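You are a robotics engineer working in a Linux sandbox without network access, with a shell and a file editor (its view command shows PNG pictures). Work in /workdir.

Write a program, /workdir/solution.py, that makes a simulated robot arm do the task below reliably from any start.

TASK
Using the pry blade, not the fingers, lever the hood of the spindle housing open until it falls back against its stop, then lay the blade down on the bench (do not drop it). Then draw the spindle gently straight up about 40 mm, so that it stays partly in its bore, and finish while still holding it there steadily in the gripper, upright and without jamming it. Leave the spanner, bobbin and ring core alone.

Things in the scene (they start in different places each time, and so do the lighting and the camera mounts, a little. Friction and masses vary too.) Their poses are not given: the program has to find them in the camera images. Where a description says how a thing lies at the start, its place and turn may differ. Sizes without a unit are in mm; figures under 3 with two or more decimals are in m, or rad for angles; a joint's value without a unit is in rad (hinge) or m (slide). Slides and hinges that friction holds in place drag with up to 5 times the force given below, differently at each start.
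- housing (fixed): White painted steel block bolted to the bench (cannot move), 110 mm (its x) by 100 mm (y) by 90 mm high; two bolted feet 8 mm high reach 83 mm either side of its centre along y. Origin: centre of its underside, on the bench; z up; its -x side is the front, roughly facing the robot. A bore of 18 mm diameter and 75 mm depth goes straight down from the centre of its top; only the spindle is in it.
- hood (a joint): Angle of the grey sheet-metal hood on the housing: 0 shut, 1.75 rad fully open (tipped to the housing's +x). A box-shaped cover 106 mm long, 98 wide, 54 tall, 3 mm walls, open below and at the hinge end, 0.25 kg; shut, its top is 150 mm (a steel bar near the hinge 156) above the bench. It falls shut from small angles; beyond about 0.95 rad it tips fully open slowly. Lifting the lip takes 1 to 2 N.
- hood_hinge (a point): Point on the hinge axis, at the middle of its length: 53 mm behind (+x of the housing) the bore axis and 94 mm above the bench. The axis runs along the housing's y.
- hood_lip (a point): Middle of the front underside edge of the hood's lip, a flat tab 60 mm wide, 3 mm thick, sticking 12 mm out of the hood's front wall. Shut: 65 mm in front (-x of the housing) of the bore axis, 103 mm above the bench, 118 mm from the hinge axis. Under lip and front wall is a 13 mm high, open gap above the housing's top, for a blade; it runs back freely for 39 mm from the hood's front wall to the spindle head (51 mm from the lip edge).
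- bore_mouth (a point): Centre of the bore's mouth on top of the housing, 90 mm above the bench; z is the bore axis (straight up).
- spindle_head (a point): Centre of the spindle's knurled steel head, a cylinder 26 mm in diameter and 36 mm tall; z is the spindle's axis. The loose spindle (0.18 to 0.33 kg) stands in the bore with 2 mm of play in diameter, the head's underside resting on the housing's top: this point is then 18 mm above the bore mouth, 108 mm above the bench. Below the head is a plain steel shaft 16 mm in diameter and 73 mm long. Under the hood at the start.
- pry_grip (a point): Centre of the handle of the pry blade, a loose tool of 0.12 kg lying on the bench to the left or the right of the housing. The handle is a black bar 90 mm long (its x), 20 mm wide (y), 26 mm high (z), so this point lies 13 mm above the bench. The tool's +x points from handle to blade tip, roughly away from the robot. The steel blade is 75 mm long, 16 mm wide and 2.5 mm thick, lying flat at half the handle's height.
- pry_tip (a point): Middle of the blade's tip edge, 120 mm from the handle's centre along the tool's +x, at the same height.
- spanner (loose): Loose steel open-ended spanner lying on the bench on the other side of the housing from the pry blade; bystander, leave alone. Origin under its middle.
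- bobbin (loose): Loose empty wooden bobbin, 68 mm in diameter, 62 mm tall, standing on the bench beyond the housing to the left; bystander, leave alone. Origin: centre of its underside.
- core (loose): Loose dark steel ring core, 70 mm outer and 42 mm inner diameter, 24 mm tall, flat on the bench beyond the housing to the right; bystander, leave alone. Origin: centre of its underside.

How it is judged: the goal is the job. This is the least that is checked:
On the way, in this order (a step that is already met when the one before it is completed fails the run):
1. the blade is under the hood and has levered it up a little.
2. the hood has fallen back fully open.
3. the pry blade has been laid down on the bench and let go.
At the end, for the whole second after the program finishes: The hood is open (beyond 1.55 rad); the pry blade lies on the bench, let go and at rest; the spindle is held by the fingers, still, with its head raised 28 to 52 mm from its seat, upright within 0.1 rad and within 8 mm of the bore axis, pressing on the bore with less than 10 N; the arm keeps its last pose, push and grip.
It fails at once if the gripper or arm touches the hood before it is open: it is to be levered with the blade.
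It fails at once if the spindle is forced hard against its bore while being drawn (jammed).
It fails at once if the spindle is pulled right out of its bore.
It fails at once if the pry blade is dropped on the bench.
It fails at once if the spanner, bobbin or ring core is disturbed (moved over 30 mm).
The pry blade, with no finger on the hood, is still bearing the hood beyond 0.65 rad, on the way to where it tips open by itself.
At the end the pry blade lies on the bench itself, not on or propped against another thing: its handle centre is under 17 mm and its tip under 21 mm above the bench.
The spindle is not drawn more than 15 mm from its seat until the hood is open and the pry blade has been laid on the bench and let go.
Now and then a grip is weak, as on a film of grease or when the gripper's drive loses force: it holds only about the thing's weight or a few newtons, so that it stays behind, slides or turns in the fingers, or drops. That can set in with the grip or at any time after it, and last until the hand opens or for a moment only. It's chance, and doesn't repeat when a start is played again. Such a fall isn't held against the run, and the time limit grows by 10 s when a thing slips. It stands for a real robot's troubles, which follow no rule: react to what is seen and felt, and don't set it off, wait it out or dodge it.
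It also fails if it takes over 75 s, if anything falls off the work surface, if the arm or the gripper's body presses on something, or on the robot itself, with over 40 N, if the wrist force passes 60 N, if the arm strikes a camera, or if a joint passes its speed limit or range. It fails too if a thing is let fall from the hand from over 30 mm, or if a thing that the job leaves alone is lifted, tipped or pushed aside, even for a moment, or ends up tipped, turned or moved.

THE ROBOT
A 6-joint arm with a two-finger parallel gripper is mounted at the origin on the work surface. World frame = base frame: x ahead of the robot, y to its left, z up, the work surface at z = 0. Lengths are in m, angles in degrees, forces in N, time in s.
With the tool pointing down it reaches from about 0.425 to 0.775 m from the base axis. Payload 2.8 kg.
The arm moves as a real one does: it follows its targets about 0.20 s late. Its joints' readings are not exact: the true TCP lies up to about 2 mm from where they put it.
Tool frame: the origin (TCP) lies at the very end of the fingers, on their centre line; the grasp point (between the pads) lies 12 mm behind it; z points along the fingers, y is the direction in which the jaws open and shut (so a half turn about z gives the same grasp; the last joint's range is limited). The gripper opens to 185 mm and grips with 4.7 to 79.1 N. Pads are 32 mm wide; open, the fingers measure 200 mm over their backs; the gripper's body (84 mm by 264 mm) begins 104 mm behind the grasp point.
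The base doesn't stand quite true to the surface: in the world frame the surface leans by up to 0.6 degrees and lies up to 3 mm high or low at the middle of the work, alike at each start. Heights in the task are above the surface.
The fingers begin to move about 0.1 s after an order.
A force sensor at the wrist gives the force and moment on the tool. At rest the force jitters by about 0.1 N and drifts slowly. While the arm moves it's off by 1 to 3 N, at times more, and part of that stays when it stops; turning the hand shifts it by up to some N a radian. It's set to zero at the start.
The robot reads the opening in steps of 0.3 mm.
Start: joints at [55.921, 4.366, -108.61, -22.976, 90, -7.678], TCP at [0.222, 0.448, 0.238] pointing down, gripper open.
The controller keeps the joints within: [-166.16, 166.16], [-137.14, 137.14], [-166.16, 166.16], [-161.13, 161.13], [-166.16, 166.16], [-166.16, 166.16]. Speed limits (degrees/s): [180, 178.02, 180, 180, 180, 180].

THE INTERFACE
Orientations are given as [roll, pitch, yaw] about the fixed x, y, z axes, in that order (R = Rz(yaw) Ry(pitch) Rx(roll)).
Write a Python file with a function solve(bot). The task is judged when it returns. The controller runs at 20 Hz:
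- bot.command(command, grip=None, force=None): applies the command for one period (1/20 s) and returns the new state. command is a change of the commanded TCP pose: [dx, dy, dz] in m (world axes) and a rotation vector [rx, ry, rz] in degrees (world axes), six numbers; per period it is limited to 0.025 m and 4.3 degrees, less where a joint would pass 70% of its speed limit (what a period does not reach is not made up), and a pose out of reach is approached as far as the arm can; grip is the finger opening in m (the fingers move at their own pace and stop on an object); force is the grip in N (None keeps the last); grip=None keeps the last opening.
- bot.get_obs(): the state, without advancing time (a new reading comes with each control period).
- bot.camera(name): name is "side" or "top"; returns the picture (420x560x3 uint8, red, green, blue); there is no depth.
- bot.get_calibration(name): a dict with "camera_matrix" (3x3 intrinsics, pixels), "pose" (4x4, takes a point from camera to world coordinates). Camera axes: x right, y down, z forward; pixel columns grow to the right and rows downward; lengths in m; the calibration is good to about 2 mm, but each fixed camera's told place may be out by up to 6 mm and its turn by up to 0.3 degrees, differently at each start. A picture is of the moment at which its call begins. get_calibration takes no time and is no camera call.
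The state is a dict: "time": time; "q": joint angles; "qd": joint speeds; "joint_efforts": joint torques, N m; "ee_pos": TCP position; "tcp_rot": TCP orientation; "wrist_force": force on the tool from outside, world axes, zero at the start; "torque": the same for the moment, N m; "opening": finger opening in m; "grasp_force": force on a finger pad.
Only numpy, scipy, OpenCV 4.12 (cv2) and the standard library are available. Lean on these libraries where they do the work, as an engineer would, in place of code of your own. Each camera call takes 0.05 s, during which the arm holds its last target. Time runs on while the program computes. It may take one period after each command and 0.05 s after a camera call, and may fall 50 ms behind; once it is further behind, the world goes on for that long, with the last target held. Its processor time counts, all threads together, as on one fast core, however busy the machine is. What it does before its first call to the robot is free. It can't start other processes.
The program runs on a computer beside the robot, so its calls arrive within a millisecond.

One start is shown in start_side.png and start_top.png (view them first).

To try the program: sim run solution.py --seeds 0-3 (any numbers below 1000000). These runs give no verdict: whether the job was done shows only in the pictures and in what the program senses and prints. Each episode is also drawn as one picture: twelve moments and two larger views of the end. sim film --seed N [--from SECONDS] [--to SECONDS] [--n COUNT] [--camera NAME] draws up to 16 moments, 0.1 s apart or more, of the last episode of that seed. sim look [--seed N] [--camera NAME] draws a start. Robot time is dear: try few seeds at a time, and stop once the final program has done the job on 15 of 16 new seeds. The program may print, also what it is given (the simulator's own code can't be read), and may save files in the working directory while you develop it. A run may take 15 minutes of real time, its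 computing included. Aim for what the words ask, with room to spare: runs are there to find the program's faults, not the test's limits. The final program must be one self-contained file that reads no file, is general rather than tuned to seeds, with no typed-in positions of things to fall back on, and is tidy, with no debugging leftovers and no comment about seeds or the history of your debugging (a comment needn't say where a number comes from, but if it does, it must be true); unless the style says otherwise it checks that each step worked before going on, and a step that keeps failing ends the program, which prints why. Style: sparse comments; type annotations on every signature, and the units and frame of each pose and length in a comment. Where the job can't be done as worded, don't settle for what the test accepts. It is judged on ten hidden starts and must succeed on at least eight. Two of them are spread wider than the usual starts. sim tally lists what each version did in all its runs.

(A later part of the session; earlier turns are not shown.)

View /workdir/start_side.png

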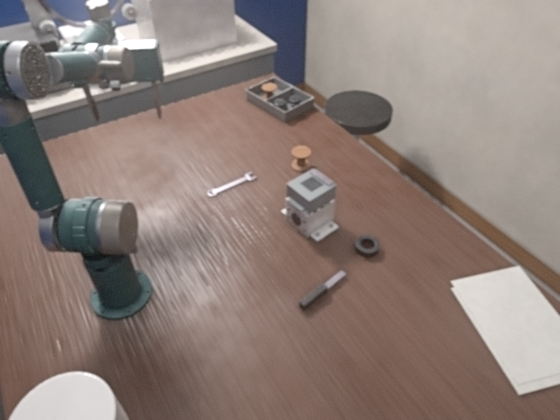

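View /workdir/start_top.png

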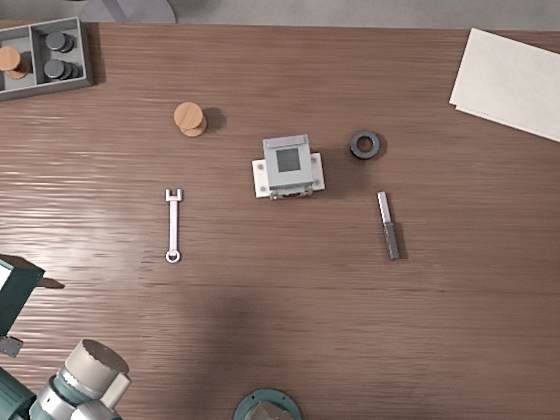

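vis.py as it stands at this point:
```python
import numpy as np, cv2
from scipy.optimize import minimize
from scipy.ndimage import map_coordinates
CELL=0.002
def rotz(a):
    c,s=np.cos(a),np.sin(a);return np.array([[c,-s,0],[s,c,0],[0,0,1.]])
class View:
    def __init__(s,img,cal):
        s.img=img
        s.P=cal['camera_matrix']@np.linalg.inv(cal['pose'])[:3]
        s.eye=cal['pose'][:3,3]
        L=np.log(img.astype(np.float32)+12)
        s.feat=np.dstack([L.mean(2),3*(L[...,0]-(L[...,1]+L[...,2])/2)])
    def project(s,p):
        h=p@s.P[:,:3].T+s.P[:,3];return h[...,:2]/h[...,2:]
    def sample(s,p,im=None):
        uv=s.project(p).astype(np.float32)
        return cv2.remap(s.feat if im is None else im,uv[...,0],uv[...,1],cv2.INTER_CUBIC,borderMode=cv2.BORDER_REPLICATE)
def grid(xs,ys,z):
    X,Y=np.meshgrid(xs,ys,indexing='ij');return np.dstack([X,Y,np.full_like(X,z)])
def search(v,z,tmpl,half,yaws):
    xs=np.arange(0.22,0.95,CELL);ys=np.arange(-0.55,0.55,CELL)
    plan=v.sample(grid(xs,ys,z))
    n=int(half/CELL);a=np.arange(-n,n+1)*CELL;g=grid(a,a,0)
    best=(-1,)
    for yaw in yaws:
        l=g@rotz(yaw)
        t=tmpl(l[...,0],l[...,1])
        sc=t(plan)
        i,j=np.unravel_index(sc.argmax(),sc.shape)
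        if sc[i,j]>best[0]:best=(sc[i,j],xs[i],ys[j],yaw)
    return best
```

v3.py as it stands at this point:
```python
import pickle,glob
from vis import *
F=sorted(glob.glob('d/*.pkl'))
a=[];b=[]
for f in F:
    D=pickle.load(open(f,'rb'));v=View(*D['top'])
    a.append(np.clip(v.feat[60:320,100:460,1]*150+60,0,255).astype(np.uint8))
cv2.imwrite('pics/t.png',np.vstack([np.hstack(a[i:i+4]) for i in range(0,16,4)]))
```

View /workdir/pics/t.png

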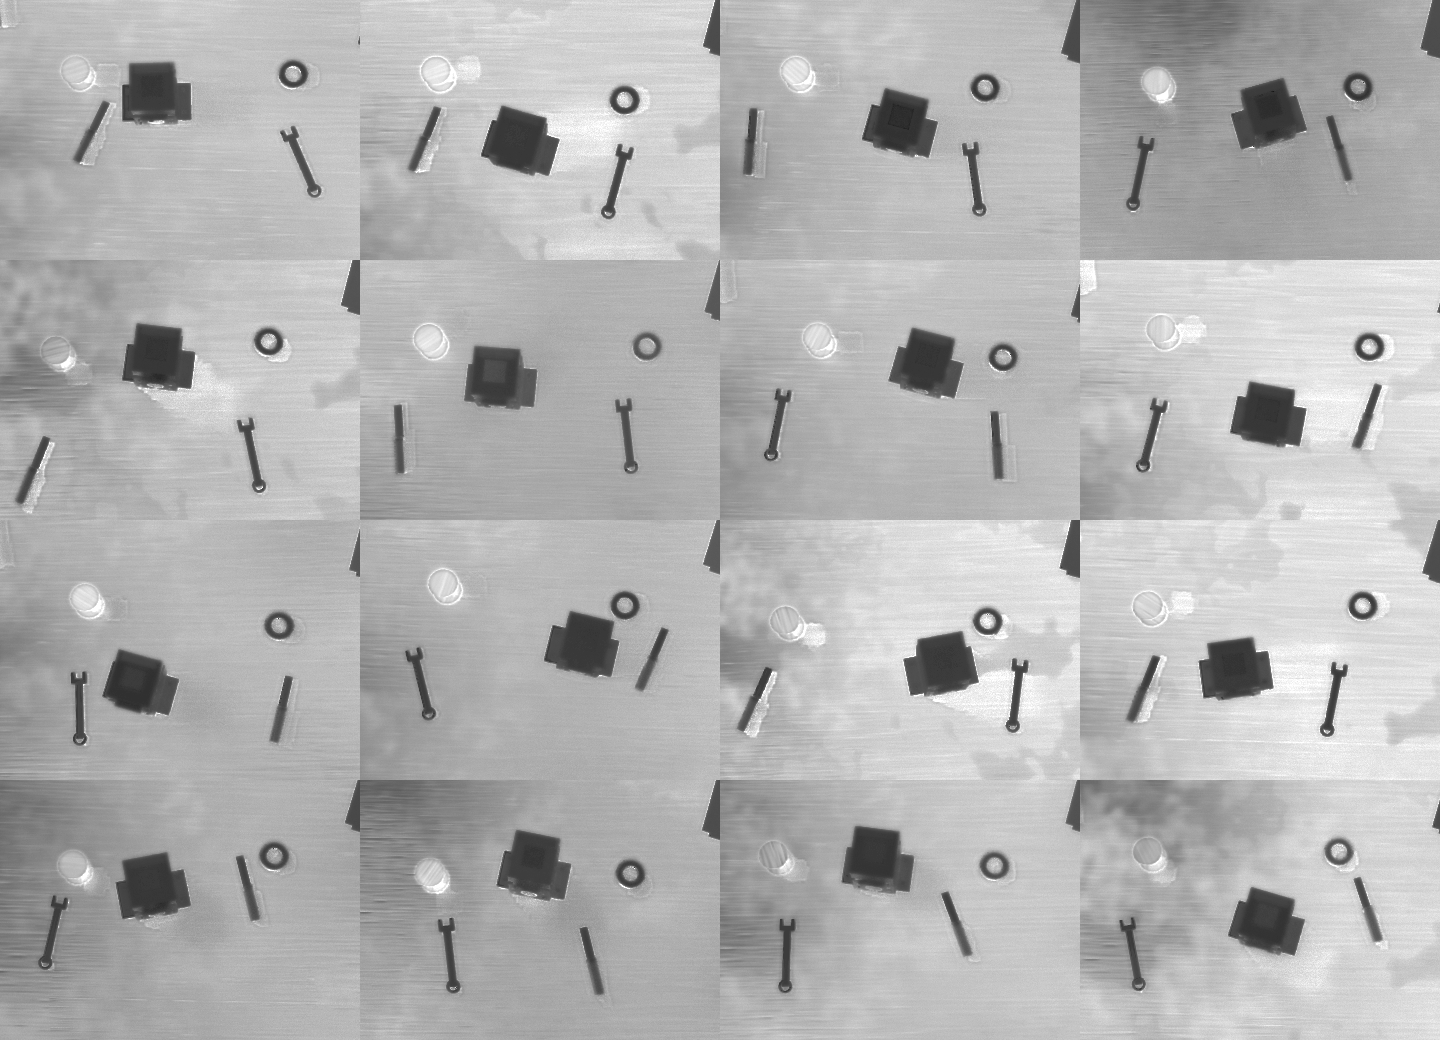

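```bash
cd /workdir; cat > vis.py <<'E'
import numpy as np, cv2
from scipy.optimize import minimize
def rotz(a):
    c,s=np.cos(a),np.sin(a);return np.array([[c,-s,0],[s,c,0],[0,0,1.]])
class View:
    def __init__(s,img,cal):
        s.img=img
        s.P=cal['camera_matrix']@np.linalg.inv(cal['pose'])[:3]
        s.eye=cal['pose'][:3,3]
        L=np.log(img.astype(np.float32)+12)
        s.red=3*L[...,0]-1.5*(L[...,1]+L[...,2])
        s.lum=L.mean(2)
        s.feat=cv2.GaussianBlur(np.dstack([img.mean(2).astype(np.float32)/100,s.red]),(0,0),0.6)
    def project(s,p):
        h=p@s.P[:,:3].T+s.P[:,3];return h[...,:2]/h[...,2:]
    def sample(s,im,uv):
        u=uv.astype(np.float32).reshape(uv.shape[0],-1,2)
        return cv2.remap(im,u,None,cv2.INTER_CUBIC,borderMode=cv2.BORDER_REPLICATE).reshape(*uv.shape[:-1],*im.shape[2:])
def grid(xs,ys,z):
    X,Y=np.meshgrid(xs,ys,indexing='ij');return np.dstack([X,Y,np.full_like(X,z)])
CELL=0.004
XS=np.arange(0.2,0.95,CELL);YS=np.arange(-0.56,0.56,CELL)
def local(yaw,half):
    n=int(half/CELL);a=np.arange(-n,n+1)*CELL;l=grid(a,a,0)@rotz(yaw);return l[...,0],l[...,1]
def patch(x,y,x0,x1,w):
    return (np.clip(np.minimum(x-x0,x1-x)/CELL+.5,0,1)*np.clip((w-abs(y))/CELL+.5,0,1)).astype(np.float32)
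def mean_in(im,m): return cv2.filter2D(im,-1,m/m.sum(),borderType=cv2.BORDER_REPLICATE)
def rect(x0,x1,w,z):
    c=np.array([[x0,-w,z],[x1,-w,z],[x1,w,z],[x0,w,z]]);return np.stack([c,np.roll(c,-1,0)],1)
def edge_score(v,segs):
    "segs (N,S,2,3)"
    uv=v.project(segs);a,b=uv[...,:1,:],uv[...,1:,:]
    d=b-a;ln=np.linalg.norm(d,axis=-1,keepdims=True);n=d[...,::-1]*[1,-1]/ln
    p=a+d*np.linspace(.08,.92,9)[:,None]
    g=(v.sample(v.feat,p+.8*n)-v.sample(v.feat,p-.8*n)).mean(2)
    return (np.sqrt(np.linalg.norm(g,axis=-1))*np.sqrt(ln[...,0,0])).sum(1)/np.sqrt(ln[...,0,0]).sum(1)
def place(model,poses):
    c,s=np.cos(poses[:,2])[:,None,None],np.sin(poses[:,2])[:,None,None]
    x,y,z=model[...,0],model[...,1],model[...,2]
    return np.stack([c*x-s*y+poses[:,0,None,None],s*x+c*y+poses[:,1,None,None],z+0*c],-1)
def refine(v,model,pose,span,n):
    span=np.array(span,float)
    for k in (n,5,5,5):
        a=np.linspace(-1,1,k);P=pose+np.stack(np.meshgrid(a,a,a),-1).reshape(-1,3)*span
        sc=edge_score(v,place(model,P));pose=P[sc.argmax()];span=span*2/(k-1)
    return pose,sc.max()
HOUSE=np.concatenate([rect(-.053,.053,.049,.150),rect(-.04,.04,.083,.008)[[0,2]]])
TOOL=np.concatenate([rect(-.045,.045,.010,.026),rect(.045,.12,.008,.014)[:3]])
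def find_housing(v):
    red=v.sample(v.red,v.project(grid(XS,YS,.08)));best=(-9,)
    for yaw in np.radians(np.arange(-48,49,12)):
        x,y=local(yaw,.12)
        body=np.maximum(patch(x,y,-.06,.06,.05),patch(x,y,-.055,.02,.078))
        rims=[patch(x,y,-.085,-.07,.06),patch(x,y,.07,.085,.06),patch(x,y-.1,-.05,.03,.008),patch(x,y+.1,-.05,.03,.008)]
        sc=np.sort([mean_in(red,r) for r in rims],0)[:2].mean(0)-mean_in(red,body)
        i,j=np.unravel_index(sc.argmax(),sc.shape)
        if sc[i,j]>best[0]:best=(sc[i,j],XS[i],YS[j],yaw)
    p,s=refine(v,HOUSE,np.array(best[1:]),[.016,.016,.3],17)
    return p,s,best
def find_tool(v):
    uv=v.project(grid(XS,YS,.018));red=v.sample(v.red,uv);lum=v.sample(v.lum,uv);best=(-9,)
    for yaw in np.radians(np.arange(0,360,6)):
        x,y=local(yaw,.1);x=x+.0375
        h=patch(x,y,-.042,.042,.007);b=patch(x,y,.048,.117,.005)
        l,r=(mean_in(red,patch(x,y+s*.021,-.045,.12,.004)) for s in(1,-1))
        sc=np.clip(np.minimum(l,r)-np.maximum(mean_in(red,h),mean_in(red,b)),0,None)*np.clip(mean_in(lum,b)-mean_in(lum,h),0,None)
        i,j=np.unravel_index(sc.argmax(),sc.shape)
        if sc[i,j]>best[0]:best=(sc[i,j],XS[i]-.0375*np.cos(yaw),YS[j]-.0375*np.sin(yaw),yaw)
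    p,s=refine(v,TOOL,np.array(best[1:]),[.008,.008,.1],11)
    return p,s,best
E
cat > v3.py <<'E'
import pickle,glob,time
from vis import *
np.set_printoptions(precision=4,suppress=True,linewidth=200)
F=sorted(glob.glob('d/*.pkl'))
a=[];acc=0
for f in F:
    D=pickle.load(open(f,'rb'));v=View(*D['top']);w=View(*D['side'])
    t=time.process_time();h,s,b=find_housing(v);t1=time.process_time();p,s2,b2=find_tool(v);t2=time.process_time()
    hs,_=refine(w,HOUSE[:5],h,[.02,.02,.03],17);ps,_=refine(w,TOOL,p,[.02,.02,.03],17)
    print(h,round(s,2),np.array(b)-[0,*h],p,round(s2,2),round(b2[0],2),(hs-h)*1000,(ps-p)*1000,round(t1-t,2),round(t2-t1,2))
    im=cv2.resize(v.img[...,::-1],None,fx=3,fy=3,interpolation=cv2.INTER_CUBIC)
    for m,q in((HOUSE,h),(TOOL,p)):
        for sg in v.project(place(m,q[None]))[0]:cv2.line(im,*[tuple(np.int32((x*3+1)*16)) for x in sg],(0,255,0),1,cv2.LINE_AA,4)
    def c(q,r):
        u=np.int32(v.project(q)*3);return im[u[1]-140:u[1]+140,u[0]-r:u[0]+r]
    a.append(np.hstack([c(np.r_[h[:2],.08],130),c(np.r_[p[:2],0]+rotz(p[2])@[.04,0,0],70)]))
    g=np.arange(.1,-.1,-.0005)
    acc=acc+np.hstack([v.sample(v.img,v.project(grid(g,g,z)@rotz(h[2]).T+[*h[:2],0])).astype(float) for z in(.15,.008)])/len(F)
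cv2.imwrite('pics/t.png',np.vstack([np.hstack(a[i:i+4]) for i in range(0,16,4)]))
cv2.imwrite('pics/s.png',acc[...,::-1])
E
python3 v3.py
```

View /workdir/pics/t.png

View /workdir/pics/s.png

```text
[0.62   0.0625 0.0281] 0.72 [ 0.7425  0.004  -0.0025 -0.0281] [0.5049 0.2328 5.874 ] 0.78 0.38 [-4.0625 -5.      2.8125] [-4.0625 -9.375  36.0938] 0.64 5.41
[ 0.5305  0.0223 -0.2938] 0.75 [ 0.905   0.0015 -0.0062  0.0844] [0.5151 0.26   5.9365] 0.79 0.41 [ -9.375   -6.875  -10.3125] [-15.      -7.5     36.0938] 0.64 5.13
[ 0.5758 -0.0227 -0.2516] 0.72 [ 0.8015  0.0042 -0.0013  0.0422] [ 0.5001  0.335  -0.01  ] 0.84 0.42 [-1.875  3.75  11.25 ] [-10.9375 -20.3125  36.5625] 0.47 5.14
[ 0.5915 -0.0317  0.2751] 0.79 [ 0.5629  0.0045  0.0038 -0.0656] [ 0.4845 -0.2086  0.2394] 0.68 0.34 [  2.8125 -19.0625  -9.8438] [  1.25   -19.0625  17.8125] 0.48 6.06
[ 0.623   0.027  -0.1344] 0.77 [ 0.6774  0.005   0.001  -0.075 ] [0.3393 0.3342 5.924 ] 0.78 0.46 [-0.3125  0.9375  8.9063] [-1.5625 -0.625  32.3437] 0.59 5.28
[ 0.5853  0.0695 -0.075 ] 0.67 [ 0.5989  0.0028 -0.0055  0.075 ] [0.4115 0.3007 0.1022] 0.76 0.32 [  5.       1.875  -10.3125] [ 5.9375 -0.625  35.625 ] 0.52 5.53
[ 0.6205 -0.0667 -0.2423] 0.74 [ 0.6704  0.0035 -0.0053  0.0328] [ 0.4013 -0.2361  0.0372] 0.79 0.43 [ -1.5625  -2.5    -15.    ] [ 1.875  -4.375  27.1875] 0.63 5.38
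[ 0.4938 -0.0192 -0.1673] 0.75 [ 0.9727  0.0023 -0.0048 -0.0422] [ 0.4751 -0.2404  5.934 ] 0.82 0.59 [ -2.1875   2.8125 -14.0625] [-3.4375  2.8125 27.1875] 0.57 5.27
[ 0.4768  0.094  -0.2844] 0.78 [ 0.6958 -0.0007 -0.01    0.075 ] [ 0.3847 -0.2334  6.0137] 0.8 0.43 [ 9.375   2.8125 12.1875] [8.75   2.5    0.4688] 0.58 5.57
[ 0.548  -0.1282 -0.2235] 0.75 [0.7197 0.004  0.0003 0.0141] [ 0.4961 -0.2829  5.8668] 0.72 0.32 [-0.9375  6.875   7.5   ] [-1.25    5.3125 25.3125] 0.56 5.45
[ 0.5293 -0.1167  0.1626] 0.8 [0.9783 0.0028 0.0048 0.0469] [0.4341 0.3447 5.8918] 0.93 0.44 [-12.1875   0.3125 -18.75  ] [-15.625   -1.5625 -36.5625] 0.54 5.18
[0.508  0.0253 0.1673] 0.79 [ 0.9918  0.004  -0.0013  0.0422] [0.4303 0.2534 5.959 ] 0.84 0.47 [ -3.125  -10.3125  -1.875 ] [ -7.1875 -12.8125  32.8125] 0.49 5.33
[0.5853 0.0478 0.2188] 0.8 [ 0.6062  0.0068 -0.0038 -0.0094] [ 0.5663 -0.189   0.2392] 0.76 0.39 [ -1.875  -10.9375  -2.8125] [ -2.1875 -10.      17.3437] 0.53 5.67
[ 0.6575 -0.0055 -0.2048] 0.79 [ 0.5577  0.0065 -0.0025 -0.0047] [ 0.4091 -0.1518  0.2169] 0.7 0.29 [-10.     0.    11.25] [-6.25   -1.875  32.8125] 0.43 5.24
[ 0.6703  0.0425 -0.1485] 0.76 [ 0.6283  0.0058 -0.0065 -0.0609] [ 0.4939 -0.1586  0.3192] 0.76 0.41 [-9.6875 -7.1875  4.6875] [-7.8125 -4.0625 25.7813] 0.61 5.26
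[ 0.5148 -0.0137 -0.2938] 0.8 [ 0.8281  0.0012 -0.0023  0.0844] [ 0.5251 -0.2692  0.3017] 0.79 0.51 [-3.125  -7.1875  8.4375] [-1.875  -4.0625 13.125 ] 0.5 5.01
[ WARN:0@98.062] global loadsave.cpp:1063 imwrite_ Unsupported depth image for selected encoder is fallbacked to CV_8U.
```

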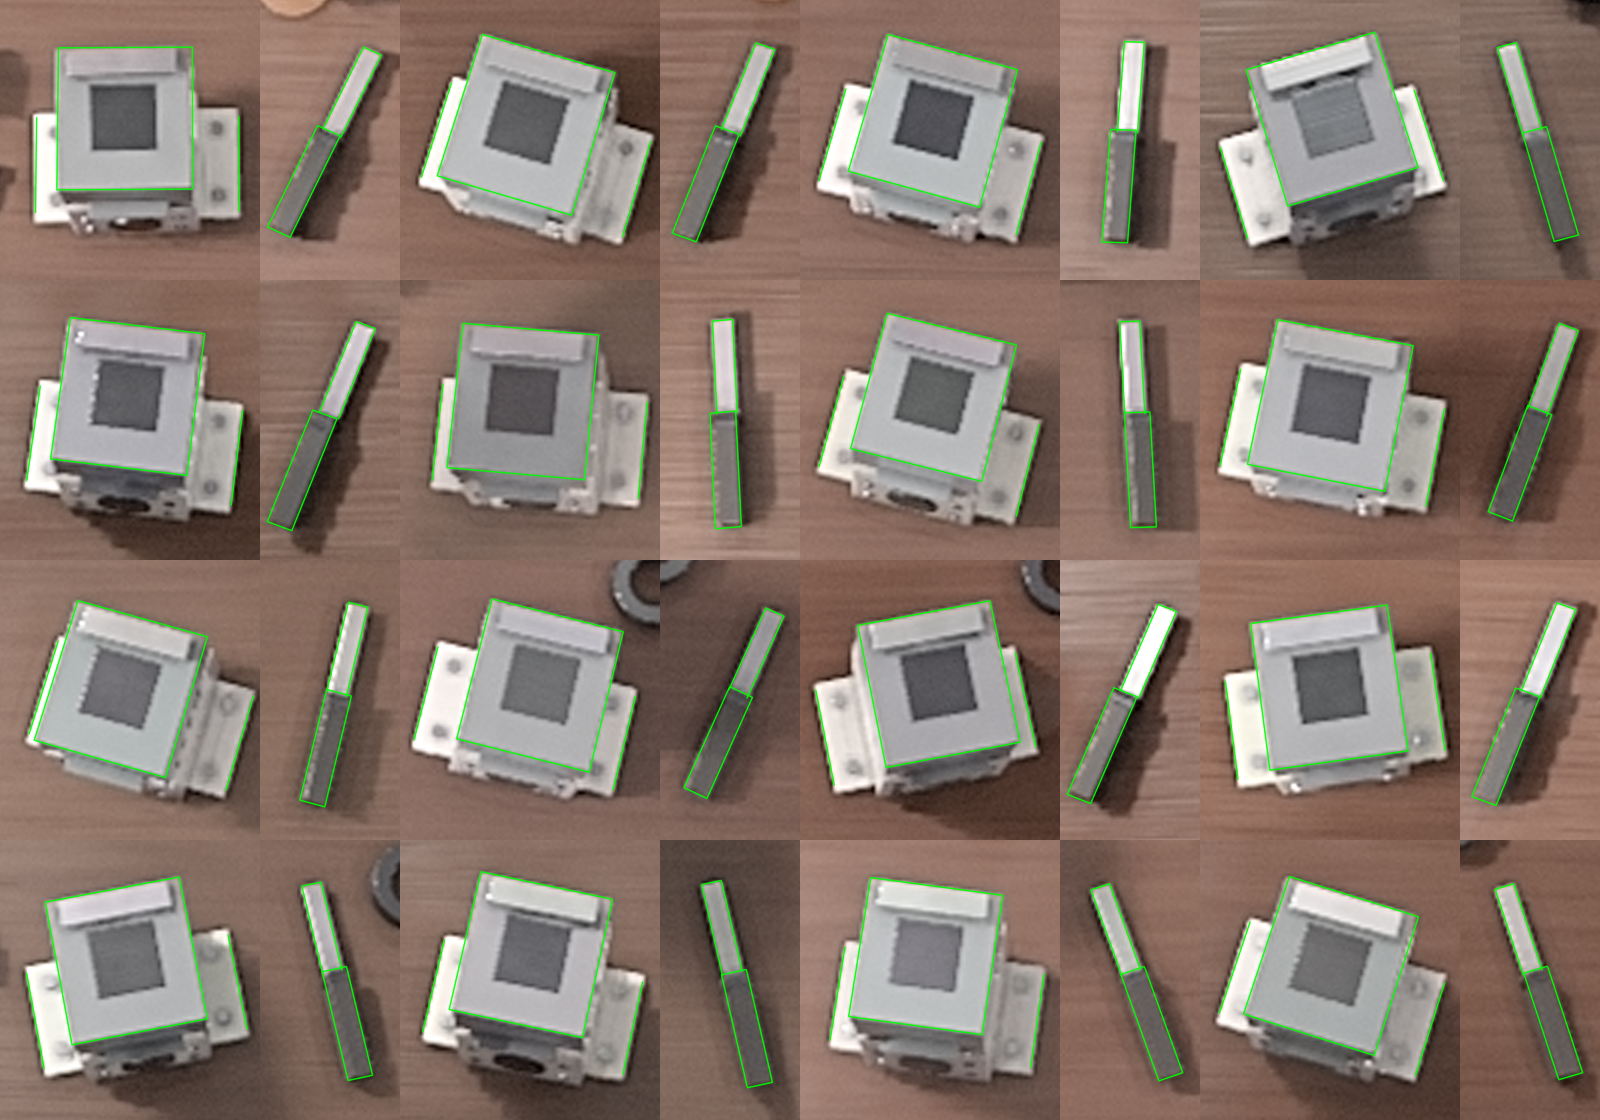

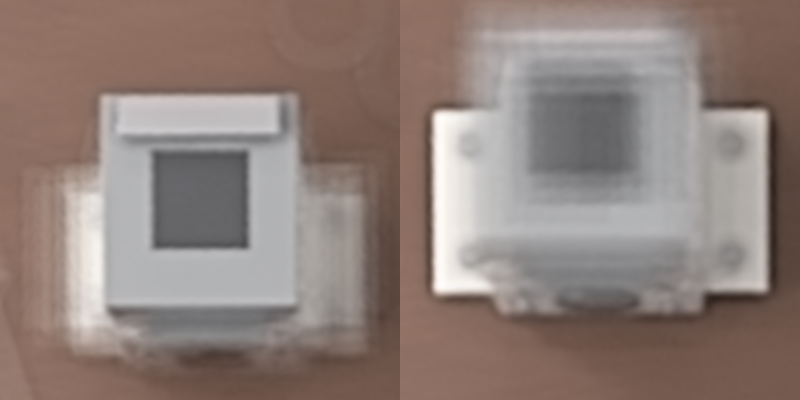

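```bash
cd /workdir; cat > ex.py <<'E'
import numpy as np, pickle
from scipy.spatial.transform import Rotation as R
np.set_printoptions(precision=4,suppress=True,linewidth=200)
def solve(bot):
    o=bot.get_obs();S={'p':o['ee_pos'].copy(),'r':R.from_euler('xyz',o['tcp_rot'],degrees=True)};log=[]
    def mv(p,yaw,T,grip=None,force=None,hold=10):
        p0=S['p'].copy();r0=S['r'];rv=(R.from_euler('xyz',[180,0,yaw],degrees=True)*r0.inv()).as_rotvec();n=int(T*20)
        for i in range(n+hold):
            u=min(1,(i+1)/n);s=u*u*(3-2*u);pp=p0+(np.array(p)-p0)*s;rr=R.from_rotvec(rv*s)*r0
            o=bot.command([*(pp-S['p']),*(rr*S['r'].inv()).as_rotvec(degrees=True)],grip,force);S['p']=pp;S['r']=rr
            log.append(np.r_[o['time'],pp,o['ee_pos'],o['wrist_force'],o['torque'],o['opening'],o['grasp_force']])
        print(round(o['time'],2),np.array(p),o['ee_pos'],o['tcp_rot'],o['q'].round(1),o['wrist_force'],o['torque'],o['opening'])
        return o
    mv([.42,0,.22],0,2,0.0,20)
    mv([.42,0,.1],0,1)
    for x in(.38,.34,.30,.27,.24): mv([x,0,.1],0,.6)
    mv([.27,0,.22],0,1)
    mv([.42,0,.1],0,1.5)
    mv([.42,0,.01],0,1)
    f0=bot.get_obs()['wrist_force'][2]
    for k in range(30):
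        o=mv([.42,0,.01-.0007*k],0,.05,hold=6)
        if o['wrist_force'][2]-f0>12:break
    mv([.42,0,.1],0,1,.185)
    pickle.dump(np.array(log),open('/workdir/log.pkl','wb'))
E
sim run ex.py --seeds 0; python3 -c "import matplotlib"; ls pics
```

```text
seed 0: ran (23.95 s)
  peaks (forces smoothed over 0.04 s; joint_speed as a share of its limit): {'wrist_N': 30.24, 'joint_speed': 0.3}
  printed:
    2.5 [0.42 0.   0.22] [0.4199 0.0009 0.2207] [179.9838  -0.1009   0.0652] [  -9.    -7.3 -124.   -26.8   90.    -9.1] [ 4.0303 -3.7389 -0.0735] [-0.1461 -0.1377 -0.0538] 0.000312
    4.0 [0.42 0.   0.1 ] [0.4209 0.0003 0.1016] [179.9654  -0.2197   0.0011] [  -9.1   10.3 -140.1  -60.6   90.    -9.1] [ 3.9169 -3.5664 -0.0449] [-0.1371 -0.1512 -0.0585] 0.000312
    5.1 [0.38 0.   0.1 ] [0.3804 0.0004 0.1007] [179.9825  -0.0945  -0.0049] [ -10.1    5.3 -147.2  -62.5   90.   -10.1] [ 4.1849 -3.7769 -0.1923] [-0.1438 -0.1523 -0.0579] 0.000312
    6.2 [0.34 0.   0.1 ] [0.3404 0.0004 0.1007] [179.9834  -0.0896  -0.0022] [ -11.3   -0.7 -153.8  -63.2   90.   -11.3] [ 4.3188 -3.6405 -0.0305] [-0.1407 -0.1595 -0.0508] 0.000312
    7.3 [0.3 0.  0.1] [0.3004 0.0004 0.1007] [179.9787  -0.0946   0.0016] [ -12.8   -8.3 -159.7  -61.5   90.   -12.8] [ 4.3556 -3.6739 -0.0658] [-0.1388 -0.1559 -0.0413] 0.000312
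    8.4 [0.27 0.   0.1 ] [0.2703 0.0005 0.1006] [-179.9948   -0.0815   -0.0015] [ -14.2  -16.2 -163.3  -57.2   90.   -14.2] [ 4.2005 -3.9187  0.0978] [-0.153  -0.1513 -0.0482] 0.000312
    9.5 [0.24 0.   0.1 ] [0.2402 0.0005 0.1006] [-179.9902   -0.0642   -0.0005] [ -16.1  -27.2 -165.5  -48.4   90.   -16.1] [ 4.178  -3.7723 -0.1088] [-0.1422 -0.1487 -0.0458] 0.000312
    11.0 [0.27 0.   0.22] [0.2698 0.0004 0.2202] [179.999   -0.0953  -0.0026] [ -14.3  -38.  -138.6  -10.6   90.   -14.3] [ 4.3719 -3.7266 -0.2644] [-0.1477 -0.1611 -0.0448] 0.000312
    13.0 [0.42 0.   0.1 ] [0.4201 0.0005 0.1011] [-179.9954   -0.1324   -0.0013] [  -9.1   10.3 -140.2  -60.6   90.    -9.1] [ 4.276  -3.8812  0.0496] [-0.1564 -0.1417 -0.0502] 0.000312
    14.5 [0.42 0.   0.01] [0.421  0.0004 0.0115] [179.9907  -0.22    -0.0019] [  -9.1   33.3 -146.2  -89.7   90.    -9.1] [ 4.1961 -3.632   0.224 ] [-0.1443 -0.1466 -0.0449] 0.000312
    14.85 [0.42 0.   0.01] [0.4204 0.0005 0.0109] [-179.9957   -0.1288    0.0013] [  -9.1   33.4 -146.2  -89.7   90.    -9.1] [ 4.2026 -3.8834  0.0773] [-0.1349 -0.1498 -0.0474] 0.000312
    15.2 [0.42   0.     0.0093] [0.4202 0.0004 0.0101] [179.9852  -0.0972   0.0015] [  -9.1   33.6 -146.3  -89.9   90.    -9.1] [ 4.0122 -3.9163  0.1362] [-0.1463 -0.1391 -0.054 ] 0.000312
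    15.55 [0.42   0.     0.0086] [0.4202 0.0004 0.0094] [179.983   -0.095    0.0026] [  -9.1   33.8 -146.3  -90.1   90.    -9.1] [ 4.0949 -3.9892 -0.0383] [-0.1385 -0.1522 -0.0471] 0.000312
    15.9 [0.42   0.     0.0079] [0.4202 0.0004 0.0087] [179.9807  -0.0956   0.0025] [  -9.1   34.  -146.3  -90.3   90.    -9.1] [ 4.2161 -3.7469 -0.0084] [-0.1417 -0.1434 -0.0506] 0.000312
    16.25 [0.42   0.     0.0072] [0.4202 0.0004 0.008 ] [179.9835  -0.0928  -0.0002] [  -9.1   34.2 -146.3  -90.6   90.    -9.1] [ 4.2099 -3.7493  0.0243] [-0.1561 -0.143  -0.0448] 0.000312
    16.6 [0.42   0.     0.0065] [0.4202 0.0004 0.0073] [179.9815  -0.0926  -0.0013] [  -9.1   34.4 -146.3  -90.8   90.    -9.1] [ 4.2626 -3.7662  0.1697] [-0.135  -0.1481 -0.0409] 0.000312
    16.95 [0.42   0.     0.0058] [0.4202 0.0004 0.0066] [179.9814  -0.0962   0.0017] [  -9.1   34.6 -146.3  -91.    90.    -9.1] [ 4.3211 -3.8619  0.089 ] [-0.1439 -0.1502 -0.0439] 0.000312
    17.3 [0.42   0.     0.0051] [0.4202 0.0004 0.0059] [179.9831  -0.0959   0.0022] [  -9.1   34.7 -146.4  -91.2   90.    -9.1] [ 4.1136 -3.8835  0.0439] [-0.1547 -0.141  -0.0526] 0.000312
    17.65 [0.42   0.     0.0044] [0.4202 0.0004 0.0052] [179.9819  -0.0959  -0.0015] [  -9.1   35.  -146.4  -91.4   90.    -9.1] [ 4.0942 -3.9256 -0.2388] [-0.1472 -0.1527 -0.0524] 0.000312
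    18.0 [0.42   0.     0.0037] [0.4202 0.0004 0.0045] [179.9833  -0.0956   0.0038] [  -9.1   35.1 -146.4  -91.6   90.    -9.1] [ 4.2419 -3.6327  0.107 ] [-0.1427 -0.1468 -0.0536] 0.000312
    18.35 [0.42  0.    0.003] [0.4202 0.0004 0.0038] [179.9833  -0.0947   0.0033] [  -9.1   35.3 -146.4  -91.9   90.    -9.1] [ 4.2042 -3.8689 -0.0123] [-0.1524 -0.1485 -0.053 ] 0.000312
    18.7 [0.42   0.     0.0023] [0.4202 0.0004 0.0031] [179.9838  -0.097   -0.0027] [  -9.1   35.5 -146.4  -92.1   90.    -9.1] [ 4.2772 -3.7847  0.0361] [-0.1439 -0.1543 -0.0513] 0.000312
    19.05 [0.42   0.     0.0016] [0.4202 0.0004 0.0023] [179.9846  -0.0906   0.0025] [  -9.1   35.7 -146.4  -92.3   90.    -9.1] [ 4.386  -3.9139  0.1021] [-0.1484 -0.1412 -0.0456] 0.000312
    19.4 [0.42   0.     0.0009] [0.4202 0.0004 0.0017] [179.9825  -0.0991   0.0039] [  -9.1   35.9 -146.4  -92.5   90.    -9.1] [ 4.0423 -3.9248 -0.0565] [-0.137  -0.1448 -0.0517] 0.000312
    19.75 [0.42   0.     0.0002] [0.4202 0.0004 0.001 ] [179.9844  -0.0919  -0.0029] [  -9.1   36.1 -146.5  -92.7   90.    -9.1] [ 4.1428 -3.7218  0.1436] [-0.1332 -0.1545 -0.0408] 0.000312
    20.1 [ 0.42    0.     -0.0005] [0.4202 0.0004 0.0002] [179.9848  -0.0894  -0.0003] [  -9.1   36.3 -146.5  -92.9   90.    -9.1] [ 4.1413 -3.6724  0.2247] [-0.1395 -0.151  -0.0387] 0.000312
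    20.45 [ 0.42    0.     -0.0012] [ 0.4202  0.0004 -0.0004] [179.984   -0.0961   0.0019] [  -9.1   36.5 -146.5  -93.1   90.    -9.1] [ 4.2452 -3.7461  0.1746] [-0.1438 -0.1465 -0.0392] 0.000312
    20.8 [ 0.42    0.     -0.0019] [ 0.4204  0.0004 -0.0008] [179.9736  -0.151   -0.0005] [  -9.1   36.7 -146.5  -93.4   90.    -9.1] [ 0.1041 -3.1373  8.8656] [-0.0111  1.016  -0.0504] 0.000312
    21.15 [ 0.42    0.     -0.0026] [ 0.4204  0.0004 -0.0009] [179.9586  -0.2328   0.0011] [  -9.1   36.8 -146.6  -93.7   90.    -9.1] [-9.6909 -1.7181 26.6594] [ 0.2899  3.6089 -0.0693] 0.000312
    22.65 [0.42 0.   0.1 ] [0.4196 0.0008 0.0997] [-179.9839    0.0071    0.0237] [  -9.1   10.5 -140.2  -60.7   90.    -9.1] [ 4.0894 -3.7952  0.0591] [-0.1398 -0.1449 -0.0497] 0.184704
seed 0 drawn, picture: /workdir/pics/film_17_0.png
1 run
film_17_0.png
s.png
t.png
z.png
Traceback (most recent call last):
  File "<string>", line 1, in <module>
    import matplotlib
ModuleNotFoundError: No module named 'matplotlib'
```

View /workdir/pics/film_17_0.png

```bash
cd /workdir; python3 -c "
import pickle,numpy as np
np.set_printoptions(precision=3,suppress=True,linewidth=200,threshold=99999)
L=pickle.load(open('log.pkl','rb'));L[:,1:7]*=1000;L[:,13]*=1000
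print(L[0:100:2]);print(L[258:300:2]);print(L[405:440])"
```

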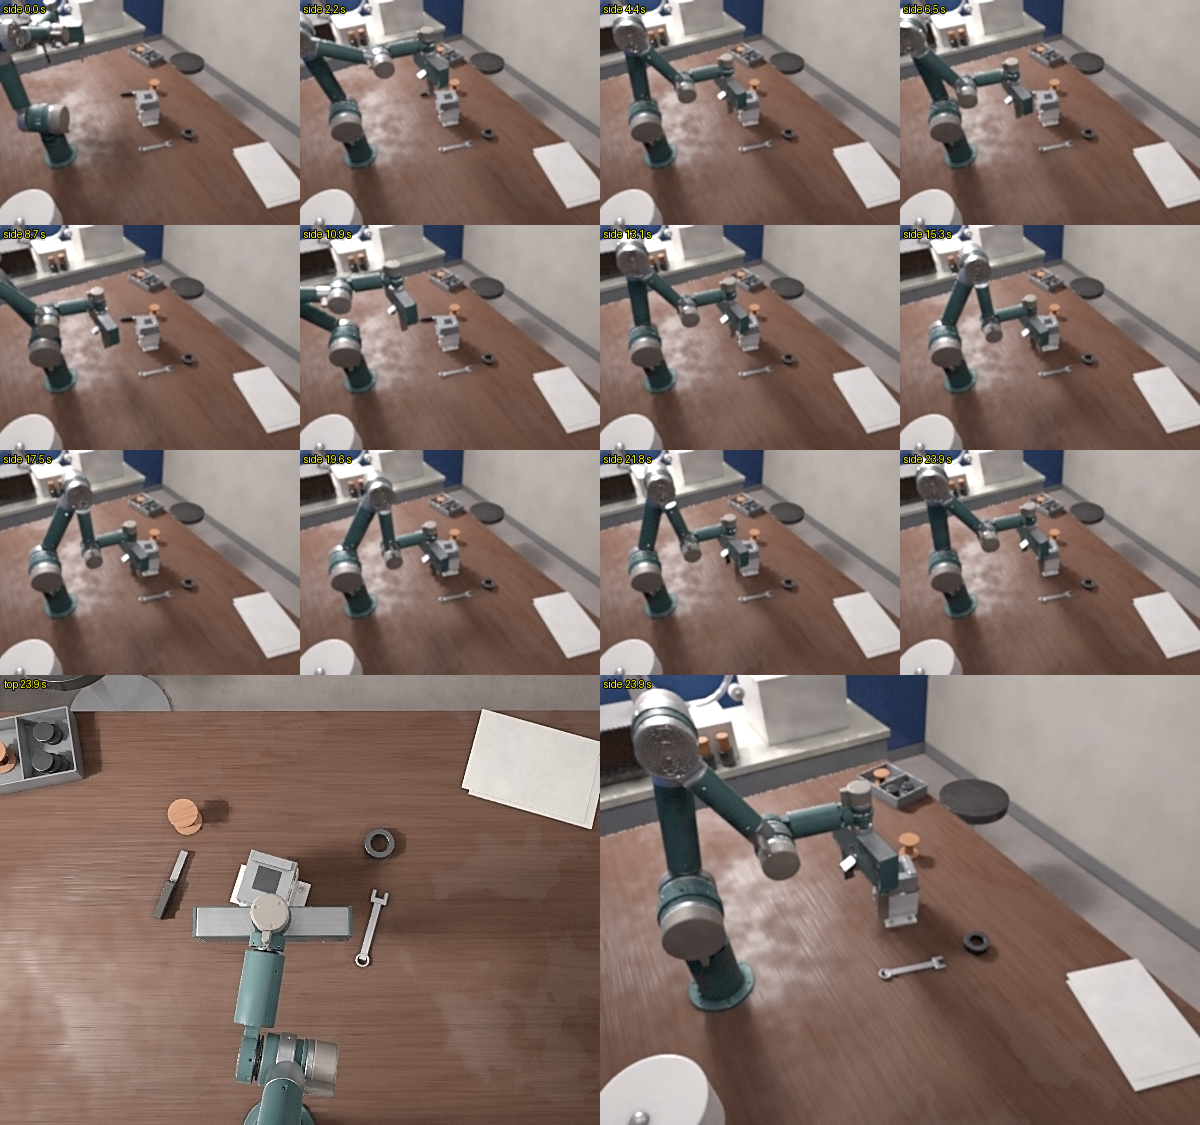

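```text
[[  0.05  222.417 446.636 237.699 222.03  447.453 237.706  -0.029  -0.003  -0.004  -0.001   0.001  -0.004 184.704   0.   ]
 [  0.15  225.226 440.288 237.447 222.034 447.455 237.846  -0.081   0.344  -0.353   0.016   0.012   0.013 180.648   0.   ]
 [  0.25  230.558 428.234 236.97  223.263 445.431 238.808  -0.22    1.098   0.349   0.085   0.031   0.007 164.112   0.   ]
 [  0.35  238.117 411.147 236.292 226.444 437.353 238.095  -0.299   1.973   0.522   0.079   0.035   0.01  145.704   0.   ]
 [  0.45  247.606 389.697 235.442 232.371 424.387 237.506   0.169   0.887   0.544   0.066   0.029   0.001 126.984   0.   ]
 [  0.55  258.728 364.555 234.446 240.456 406.885 236.955   0.08    0.948  -0.97    0.054   0.015  -0.007 108.264   0.   ]
 [  0.65  271.187 336.393 233.33  250.287 385.478 236.324   0.134   1.418   0.091   0.054   0.006  -0.01   89.232   0.   ]
 [  0.75  284.684 305.882 232.121 261.626 360.454 235.451  -0.551  -0.542   0.641   0.042  -0.027  -0.01   70.512   0.   ]
 [  0.85  298.924 273.692 230.846 274.418 332.699 234.607   1.361  -1.018   0.121   0.004  -0.037  -0.005  51.792   0.   ]
 [  0.95  313.609 240.496 229.53  288.5   302.843 233.91    1.081  -1.119  -0.723  -0.003  -0.041  -0.007  33.072   0.   ]
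 [  1.05  328.443 206.965 228.201 303.454 271.45  233.289   2.037  -0.466   0.343  -0.031  -0.076  -0.01   14.04    0.   ]
 [  1.15  343.128 173.769 226.886 318.397 238.753 232.236   2.956  -0.913  -0.009  -0.046  -0.079  -0.027   1.872   0.   ]
 [  1.25  357.368 141.58  225.61  333.022 205.627 230.816   2.538  -1.326   0.095  -0.068  -0.092  -0.018   0.312   0.   ]
 [  1.35  370.866 111.068 224.401 346.732 172.666 228.887   2.717  -0.949  -1.287  -0.086  -0.123  -0.029   0.312   0.   ]
 [  1.45  383.324  82.906 223.285 359.547 140.772 227.345   3.149  -3.344  -0.539  -0.112  -0.096  -0.025   0.312   0.   ]
 [  1.55  394.446  57.764 222.289 372.11  110.815 226.703   3.738  -2.079   0.821  -0.134  -0.162  -0.032   0.312   0.   ]
 [  1.65  403.935  36.314 221.439 381.815  83.183 223.216   3.856  -2.534   0.242  -0.149  -0.134  -0.045   0.312   0.   ]
 [  1.75  411.494  19.227 220.762 391.998  58.765 221.81    4.056  -2.896  -0.397  -0.167  -0.154  -0.038   0.312   0.   ]
 [  1.85  416.827   7.173 220.284 401.017  38.    221.122   4.824  -4.041  -0.405  -0.182  -0.18   -0.049   0.312   0.   ]
 [  1.95  419.635   0.825 220.033 407.948  21.574 220.414   5.265  -4.198  -0.414  -0.209  -0.182  -0.051   0.312   0.   ]
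 [  2.05  420.      0.    220.    413.056  10.239 220.083   4.996  -4.424  -0.159  -0.225  -0.179  -0.045   0.312   0.   ]
 [  2.15  420.      0.    220.    416.769   4.262 220.383   4.184  -3.918  -0.333  -0.195  -0.183  -0.049   0.312   0.   ]
 [  2.25  420.      0.    220.    418.56    1.996 220.573   4.169  -3.831   0.054  -0.159  -0.151  -0.053   0.312   0.   ]
 [  2.35  420.      0.    220.    419.322   1.288 220.63    4.17   -3.813  -0.08   -0.149  -0.153  -0.041   0.312   0.   ]
 [  2.45  420.      0.    220.    419.749   0.989 220.719   4.036  -3.543  -0.199  -0.147  -0.148  -0.047   0.312   0.   ]
 [  2.55  420.      0.    219.13  419.971   0.811 220.744   4.067  -3.759  -0.244  -0.151  -0.152  -0.052   0.312   0.   ]
 [  2.65  420.      0.    212.71  420.619   0.608 220.888   4.021  -3.685  -0.295  -0.126  -0.108  -0.047   0.312   0.   ]
 [  2.75  420.      0.    201.25  423.504   0.042 220.943   4.612  -3.532   1.268  -0.152  -0.18   -0.053   0.312   0.   ]
 [  2.85  420.      0.    186.19  423.566  -0.047 213.459   4.217  -4.234   0.905  -0.133  -0.127  -0.05    0.312   0.   ]
 [  2.95  420.      0.    168.97  423.381  -0.038 201.469   4.44   -3.67    0.816  -0.134  -0.128  -0.045   0.312   0.   ]
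 [  3.05  420.      0.    151.03  423.637  -0.059 186.736   4.131  -4.349   0.953  -0.147  -0.138  -0.053   0.312   0.   ]
 [  3.15  420.      0.    133.81  423.721  -0.102 169.888   4.45   -3.635  -0.126  -0.148  -0.144  -0.049   0.312   0.   ]
 [  3.25  420.      0.    118.75  423.604  -0.087 152.363   4.32   -3.992   0.215  -0.148  -0.137  -0.054   0.312   0.   ]
 [  3.35  420.      0.    107.29  423.278  -0.029 135.632   3.979  -4.551  -0.11   -0.145  -0.137  -0.058   0.312   0.   ]
 [  3.45  420.      0.    100.87  422.734   0.036 121.151   3.963  -3.75   -0.005  -0.148  -0.133  -0.043   0.312   0.   ]
 [  3.55  420.      0.    100.    422.008   0.142 110.31    4.43   -4.164  -1.191  -0.144  -0.139  -0.061   0.312   0.   ]
 [  3.65  420.      0.    100.    421.534   0.188 104.453   3.989  -3.748  -0.833  -0.141  -0.147  -0.058   0.312   0.   ]
 [  3.75  420.      0.    100.    421.488   0.206 102.642   4.187  -3.671  -0.412  -0.141  -0.155  -0.05    0.312   0.   ]
 [  3.85  420.      0.    100.    421.366   0.224 102.173   4.18   -3.789   0.046  -0.146  -0.152  -0.056   0.312   0.   ]
 [  3.95  420.      0.    100.    421.096   0.28  101.816   4.149  -3.656  -0.023  -0.14   -0.137  -0.044   0.312   0.   ]
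 [  4.05  419.213   0.    100.    420.829   0.302 101.473   4.171  -3.694  -0.058  -0.139  -0.142  -0.056   0.312   0.   ]
 [  4.15  413.75    0.    100.    420.272   0.393 101.079   4.494  -3.474   0.303  -0.118  -0.18   -0.047   0.312   0.   ]
 [  4.25  404.954   0.    100.    416.956   0.437  99.365   4.913  -4.084  -0.089  -0.147  -0.211  -0.058   0.312   0.   ]
 [  4.35  395.046   0.    100.    410.728   0.445  98.993   4.657  -4.137  -0.627  -0.157  -0.183  -0.046   0.312   0.   ]
 [  4.45  386.25    0.    100.    402.663   0.411  99.738   4.628  -3.458  -0.405  -0.145  -0.167  -0.049   0.312   0.   ]
 [  4.55  380.787   0.    100.    393.983   0.395 100.352   4.467  -3.223  -0.345  -0.143  -0.128  -0.046   0.312   0.   ]
 [  4.65  380.      0.    100.    386.721   0.414 100.685   3.973  -3.741  -0.227  -0.146  -0.093  -0.048   0.312   0.   ]
 [  4.75  380.      0.    100.    382.691   0.402 100.842   3.779  -4.106   0.192  -0.155  -0.104  -0.052   0.312   0.   ]
 [  4.85  380.      0.    100.    381.255   0.367 100.856   4.172  -3.973  -0.144  -0.139  -0.127  -0.054   0.312   0.   ]
 [  4.95  380.      0.    100.    380.725   0.346 100.755   4.28   -3.627  -0.14   -0.145  -0.145  -0.054   0.312   0.   ]]
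[[ 12.95  420.      0.    100.    420.044   0.529 101.158   4.125  -3.845   0.077  -0.153  -0.15   -0.055   0.312   0.   ]
 [ 13.05  420.      0.     99.348 420.185   0.517 101.046   4.224  -3.863   0.088  -0.15   -0.149  -0.055   0.312   0.   ]
 [ 13.15  420.      0.     94.532 420.636   0.448 100.939   4.187  -3.866   0.11   -0.134  -0.128  -0.051   0.312   0.   ]
 [ 13.25  420.      0.     85.938 423.097   0.075 100.341   4.302  -3.695   0.673  -0.14   -0.148  -0.05    0.312   0.   ]
 [ 13.35  420.      0.     74.642 424.48   -0.139  95.659   4.722  -3.792   0.979  -0.144  -0.139  -0.049   0.312   0.   ]
 [ 13.45  420.      0.     61.727 424.181  -0.091  86.644   4.007  -3.197   1.208  -0.135  -0.129  -0.046   0.312   0.   ]
 [ 13.55  420.      0.     48.272 424.154  -0.101  75.397   4.005  -3.361   0.409  -0.143  -0.132  -0.043   0.312   0.   ]
 [ 13.65  420.      0.     35.357 424.07   -0.06   62.636   3.777  -3.707  -0.044  -0.138  -0.137  -0.039   0.312   0.   ]
 [ 13.75  420.      0.     24.062 423.848  -0.048  49.389   4.035  -3.479   0.259  -0.146  -0.146  -0.06    0.312   0.   ]
 [ 13.85  420.      0.     15.468 423.467   0.011  36.732   3.808  -3.678   0.175  -0.133  -0.142  -0.051   0.312   0.   ]
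 [ 13.95  420.      0.     10.652 423.024   0.072  25.804   3.476  -3.824   0.031  -0.145  -0.129  -0.036   0.312   0.   ]
 [ 14.05  420.      0.     10.    422.488   0.165  17.645   3.924  -3.412  -0.434  -0.145  -0.148  -0.045   0.312   0.   ]
 [ 14.15  420.      0.     10.    421.938   0.254  13.241   4.129  -3.274  -0.422  -0.142  -0.153  -0.049   0.312   0.   ]
 [ 14.25  420.      0.     10.    421.567   0.305  12.001   4.12   -3.755   0.073  -0.135  -0.129  -0.052   0.312   0.   ]
 [ 14.35  420.      0.     10.    421.379   0.34   11.792   4.176  -3.798   0.197  -0.14   -0.137  -0.041   0.312   0.   ]
 [ 14.45  420.      0.     10.    421.152   0.388  11.612   4.102  -3.816   0.131  -0.137  -0.143  -0.046   0.312   0.   ]
 [ 14.55  420.      0.     10.    420.871   0.436  11.34    4.134  -3.784   0.154  -0.151  -0.149  -0.055   0.312   0.   ]
 [ 14.65  420.      0.     10.    420.632   0.474  11.111   4.15   -3.882   0.045  -0.145  -0.143  -0.056   0.312   0.   ]
 [ 14.75  420.      0.     10.    420.478   0.489  10.948   4.146  -3.871   0.072  -0.14   -0.144  -0.043   0.312   0.   ]
 [ 14.85  420.      0.     10.    420.397   0.508  10.871   4.203  -3.883   0.077  -0.135  -0.15   -0.047   0.312   0.   ]
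 [ 14.95  420.      0.      9.3   420.4     0.502  10.812   4.159  -3.806   0.029  -0.134  -0.145  -0.046   0.312   0.   ]]
[[ 20.3   420.      0.     -1.2   420.294   0.369  -0.069   4.2    -3.646   0.272  -0.144  -0.159  -0.043   0.312   0.   ]
 [ 20.35  420.      0.     -1.2   420.223   0.395  -0.271   4.194  -3.705   0.098  -0.137  -0.148  -0.048   0.312   0.   ]
 [ 20.4   420.      0.     -1.2   420.2     0.398  -0.377   4.13   -3.795   0.132  -0.149  -0.162  -0.047   0.312   0.   ]
 [ 20.45  420.      0.     -1.2   420.215   0.41   -0.429   4.245  -3.746   0.175  -0.144  -0.147  -0.039   0.312   0.   ]
 [ 20.5   420.      0.     -1.9   420.243   0.392  -0.418   4.375  -3.792   0.104  -0.14   -0.153  -0.037   0.312   0.   ]
 [ 20.55  420.      0.     -1.9   420.285   0.389  -0.438   4.222  -3.807   0.142  -0.151  -0.15   -0.057   0.312   0.   ]
 [ 20.6   420.      0.     -1.9   420.333   0.398  -0.554   4.468  -3.796   0.241  -0.14   -0.15   -0.063   0.312   0.   ]
 [ 20.65  420.      0.     -1.9   420.332   0.384  -0.734   4.312  -3.69    1.356  -0.158  -0.153  -0.052   0.312   0.864]
 [ 20.7   420.      0.     -1.9   420.335   0.392  -0.8    -0.264  -3.003   9.156  -0.006   1.11   -0.074   0.312   4.581]
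 [ 20.75  420.      0.     -1.9   420.36    0.362  -0.773   0.729  -3.202   8.053  -0.035   0.85   -0.051   0.312   3.926]
 [ 20.8   420.      0.     -1.9   420.354   0.376  -0.786   0.104  -3.137   8.866  -0.011   1.016  -0.05    0.312   4.367]
 [ 20.85  420.      0.     -2.6   420.357   0.373  -0.777  -0.257  -3.12    9.268  -0.001   1.085  -0.063   0.312   4.524]
 [ 20.9   420.      0.     -2.6   420.358   0.369  -0.787  -2.244  -2.791  12.257   0.056   1.637  -0.075   0.312   6.087]
 [ 20.95  420.      0.     -2.6   420.379   0.374  -0.805  -5.91   -2.229  19.259   0.165   2.586  -0.079   0.312   9.537]
 [ 21.    420.      0.     -2.6   420.35    0.386  -0.847  -7.772  -2.129  22.975   0.223   3.055  -0.081   0.312  11.393]
 [ 21.05  420.      0.     -2.6   420.395   0.382  -0.827  -8.802  -1.954  25.134   0.255   3.343  -0.069   0.312  12.458]
 [ 21.1   420.      0.     -2.6   420.365   0.388  -0.855  -9.461  -1.792  26.249   0.279   3.518  -0.062   0.312  12.985]
 [ 21.15  420.      0.     -2.6   420.378   0.372  -0.853  -9.691  -1.718  26.659   0.29    3.609  -0.069   0.312  13.27 ]
 [ 21.2   420.      0.     -1.856 420.378   0.366  -0.848  -9.953  -1.691  27.078   0.296   3.645  -0.073   0.312  13.435]
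 [ 21.25  420.      0.      0.273 420.389   0.379  -0.842  -9.731  -1.814  26.772   0.289   3.591  -0.08    0.312  13.342]
 [ 21.3   420.      0.      3.633 420.591   0.907  -0.81    3.363   4.479  14.769   1.808   0.178  -0.084   4.368   7.443]
 [ 21.35  420.      0.      8.07  420.423   1.584  -0.701   5.522   0.011   5.224   0.878  -0.382  -0.087  11.856   2.541]
 [ 21.4   420.      0.     13.431 419.013   1.445  -0.5     4.169  -3.153  -0.95   -0.137  -0.149  -0.037  20.904   0.   ]
 [ 21.45  420.      0.     19.562 417.548   1.366   0.899   4.026  -3.761  -1.152  -0.142  -0.137  -0.041  29.952   0.   ]
 [ 21.5   420.      0.     26.308 416.567   1.502   3.951   4.34   -3.725  -0.98   -0.149  -0.174  -0.049  39.312   0.   ]
 [ 21.55  420.      0.     33.515 415.89    1.612   8.116   3.255  -3.181  -0.572  -0.144  -0.146  -0.054  48.672   0.   ]
 [ 21.6   420.      0.     41.031 415.772   1.633  13.297   4.227  -3.373  -0.479  -0.145  -0.146  -0.041  58.032   0.   ]
 [ 21.65  420.      0.     48.7   416.011   1.597  19.312   4.055  -2.928  -0.347  -0.139  -0.158  -0.05   67.392   0.   ]
 [ 21.7   420.      0.     56.369 416.313   1.555  25.888   3.874  -3.962  -0.301  -0.155  -0.169  -0.047  76.752   0.   ]
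 [ 21.75  420.      0.     63.885 416.588   1.496  32.89    4.241  -2.848  -0.217  -0.155  -0.16   -0.044  86.424   0.   ]
 [ 21.8   420.      0.     71.092 416.832   1.453  40.142   4.294  -3.472  -0.061  -0.156  -0.172  -0.052  95.784   0.   ]
 [ 21.85  420.      0.     77.838 417.094   1.426  47.554   5.147  -3.776   0.84   -0.148  -0.167  -0.06  105.144   0.   ]
 [ 21.9   420.      0.     83.969 417.338   1.381  54.953   4.006  -3.573   0.42   -0.138  -0.166  -0.041 114.504   0.   ]
 [ 21.95  420.      0.     89.33  417.574   1.326  62.19    4.374  -3.312   0.306  -0.137  -0.16   -0.04  123.864   0.   ]
 [ 22.    420.      0.     93.767 417.803   1.322  69.13    3.969  -3.33    0.761  -0.153  -0.159  -0.042 133.224   0.   ]]
```

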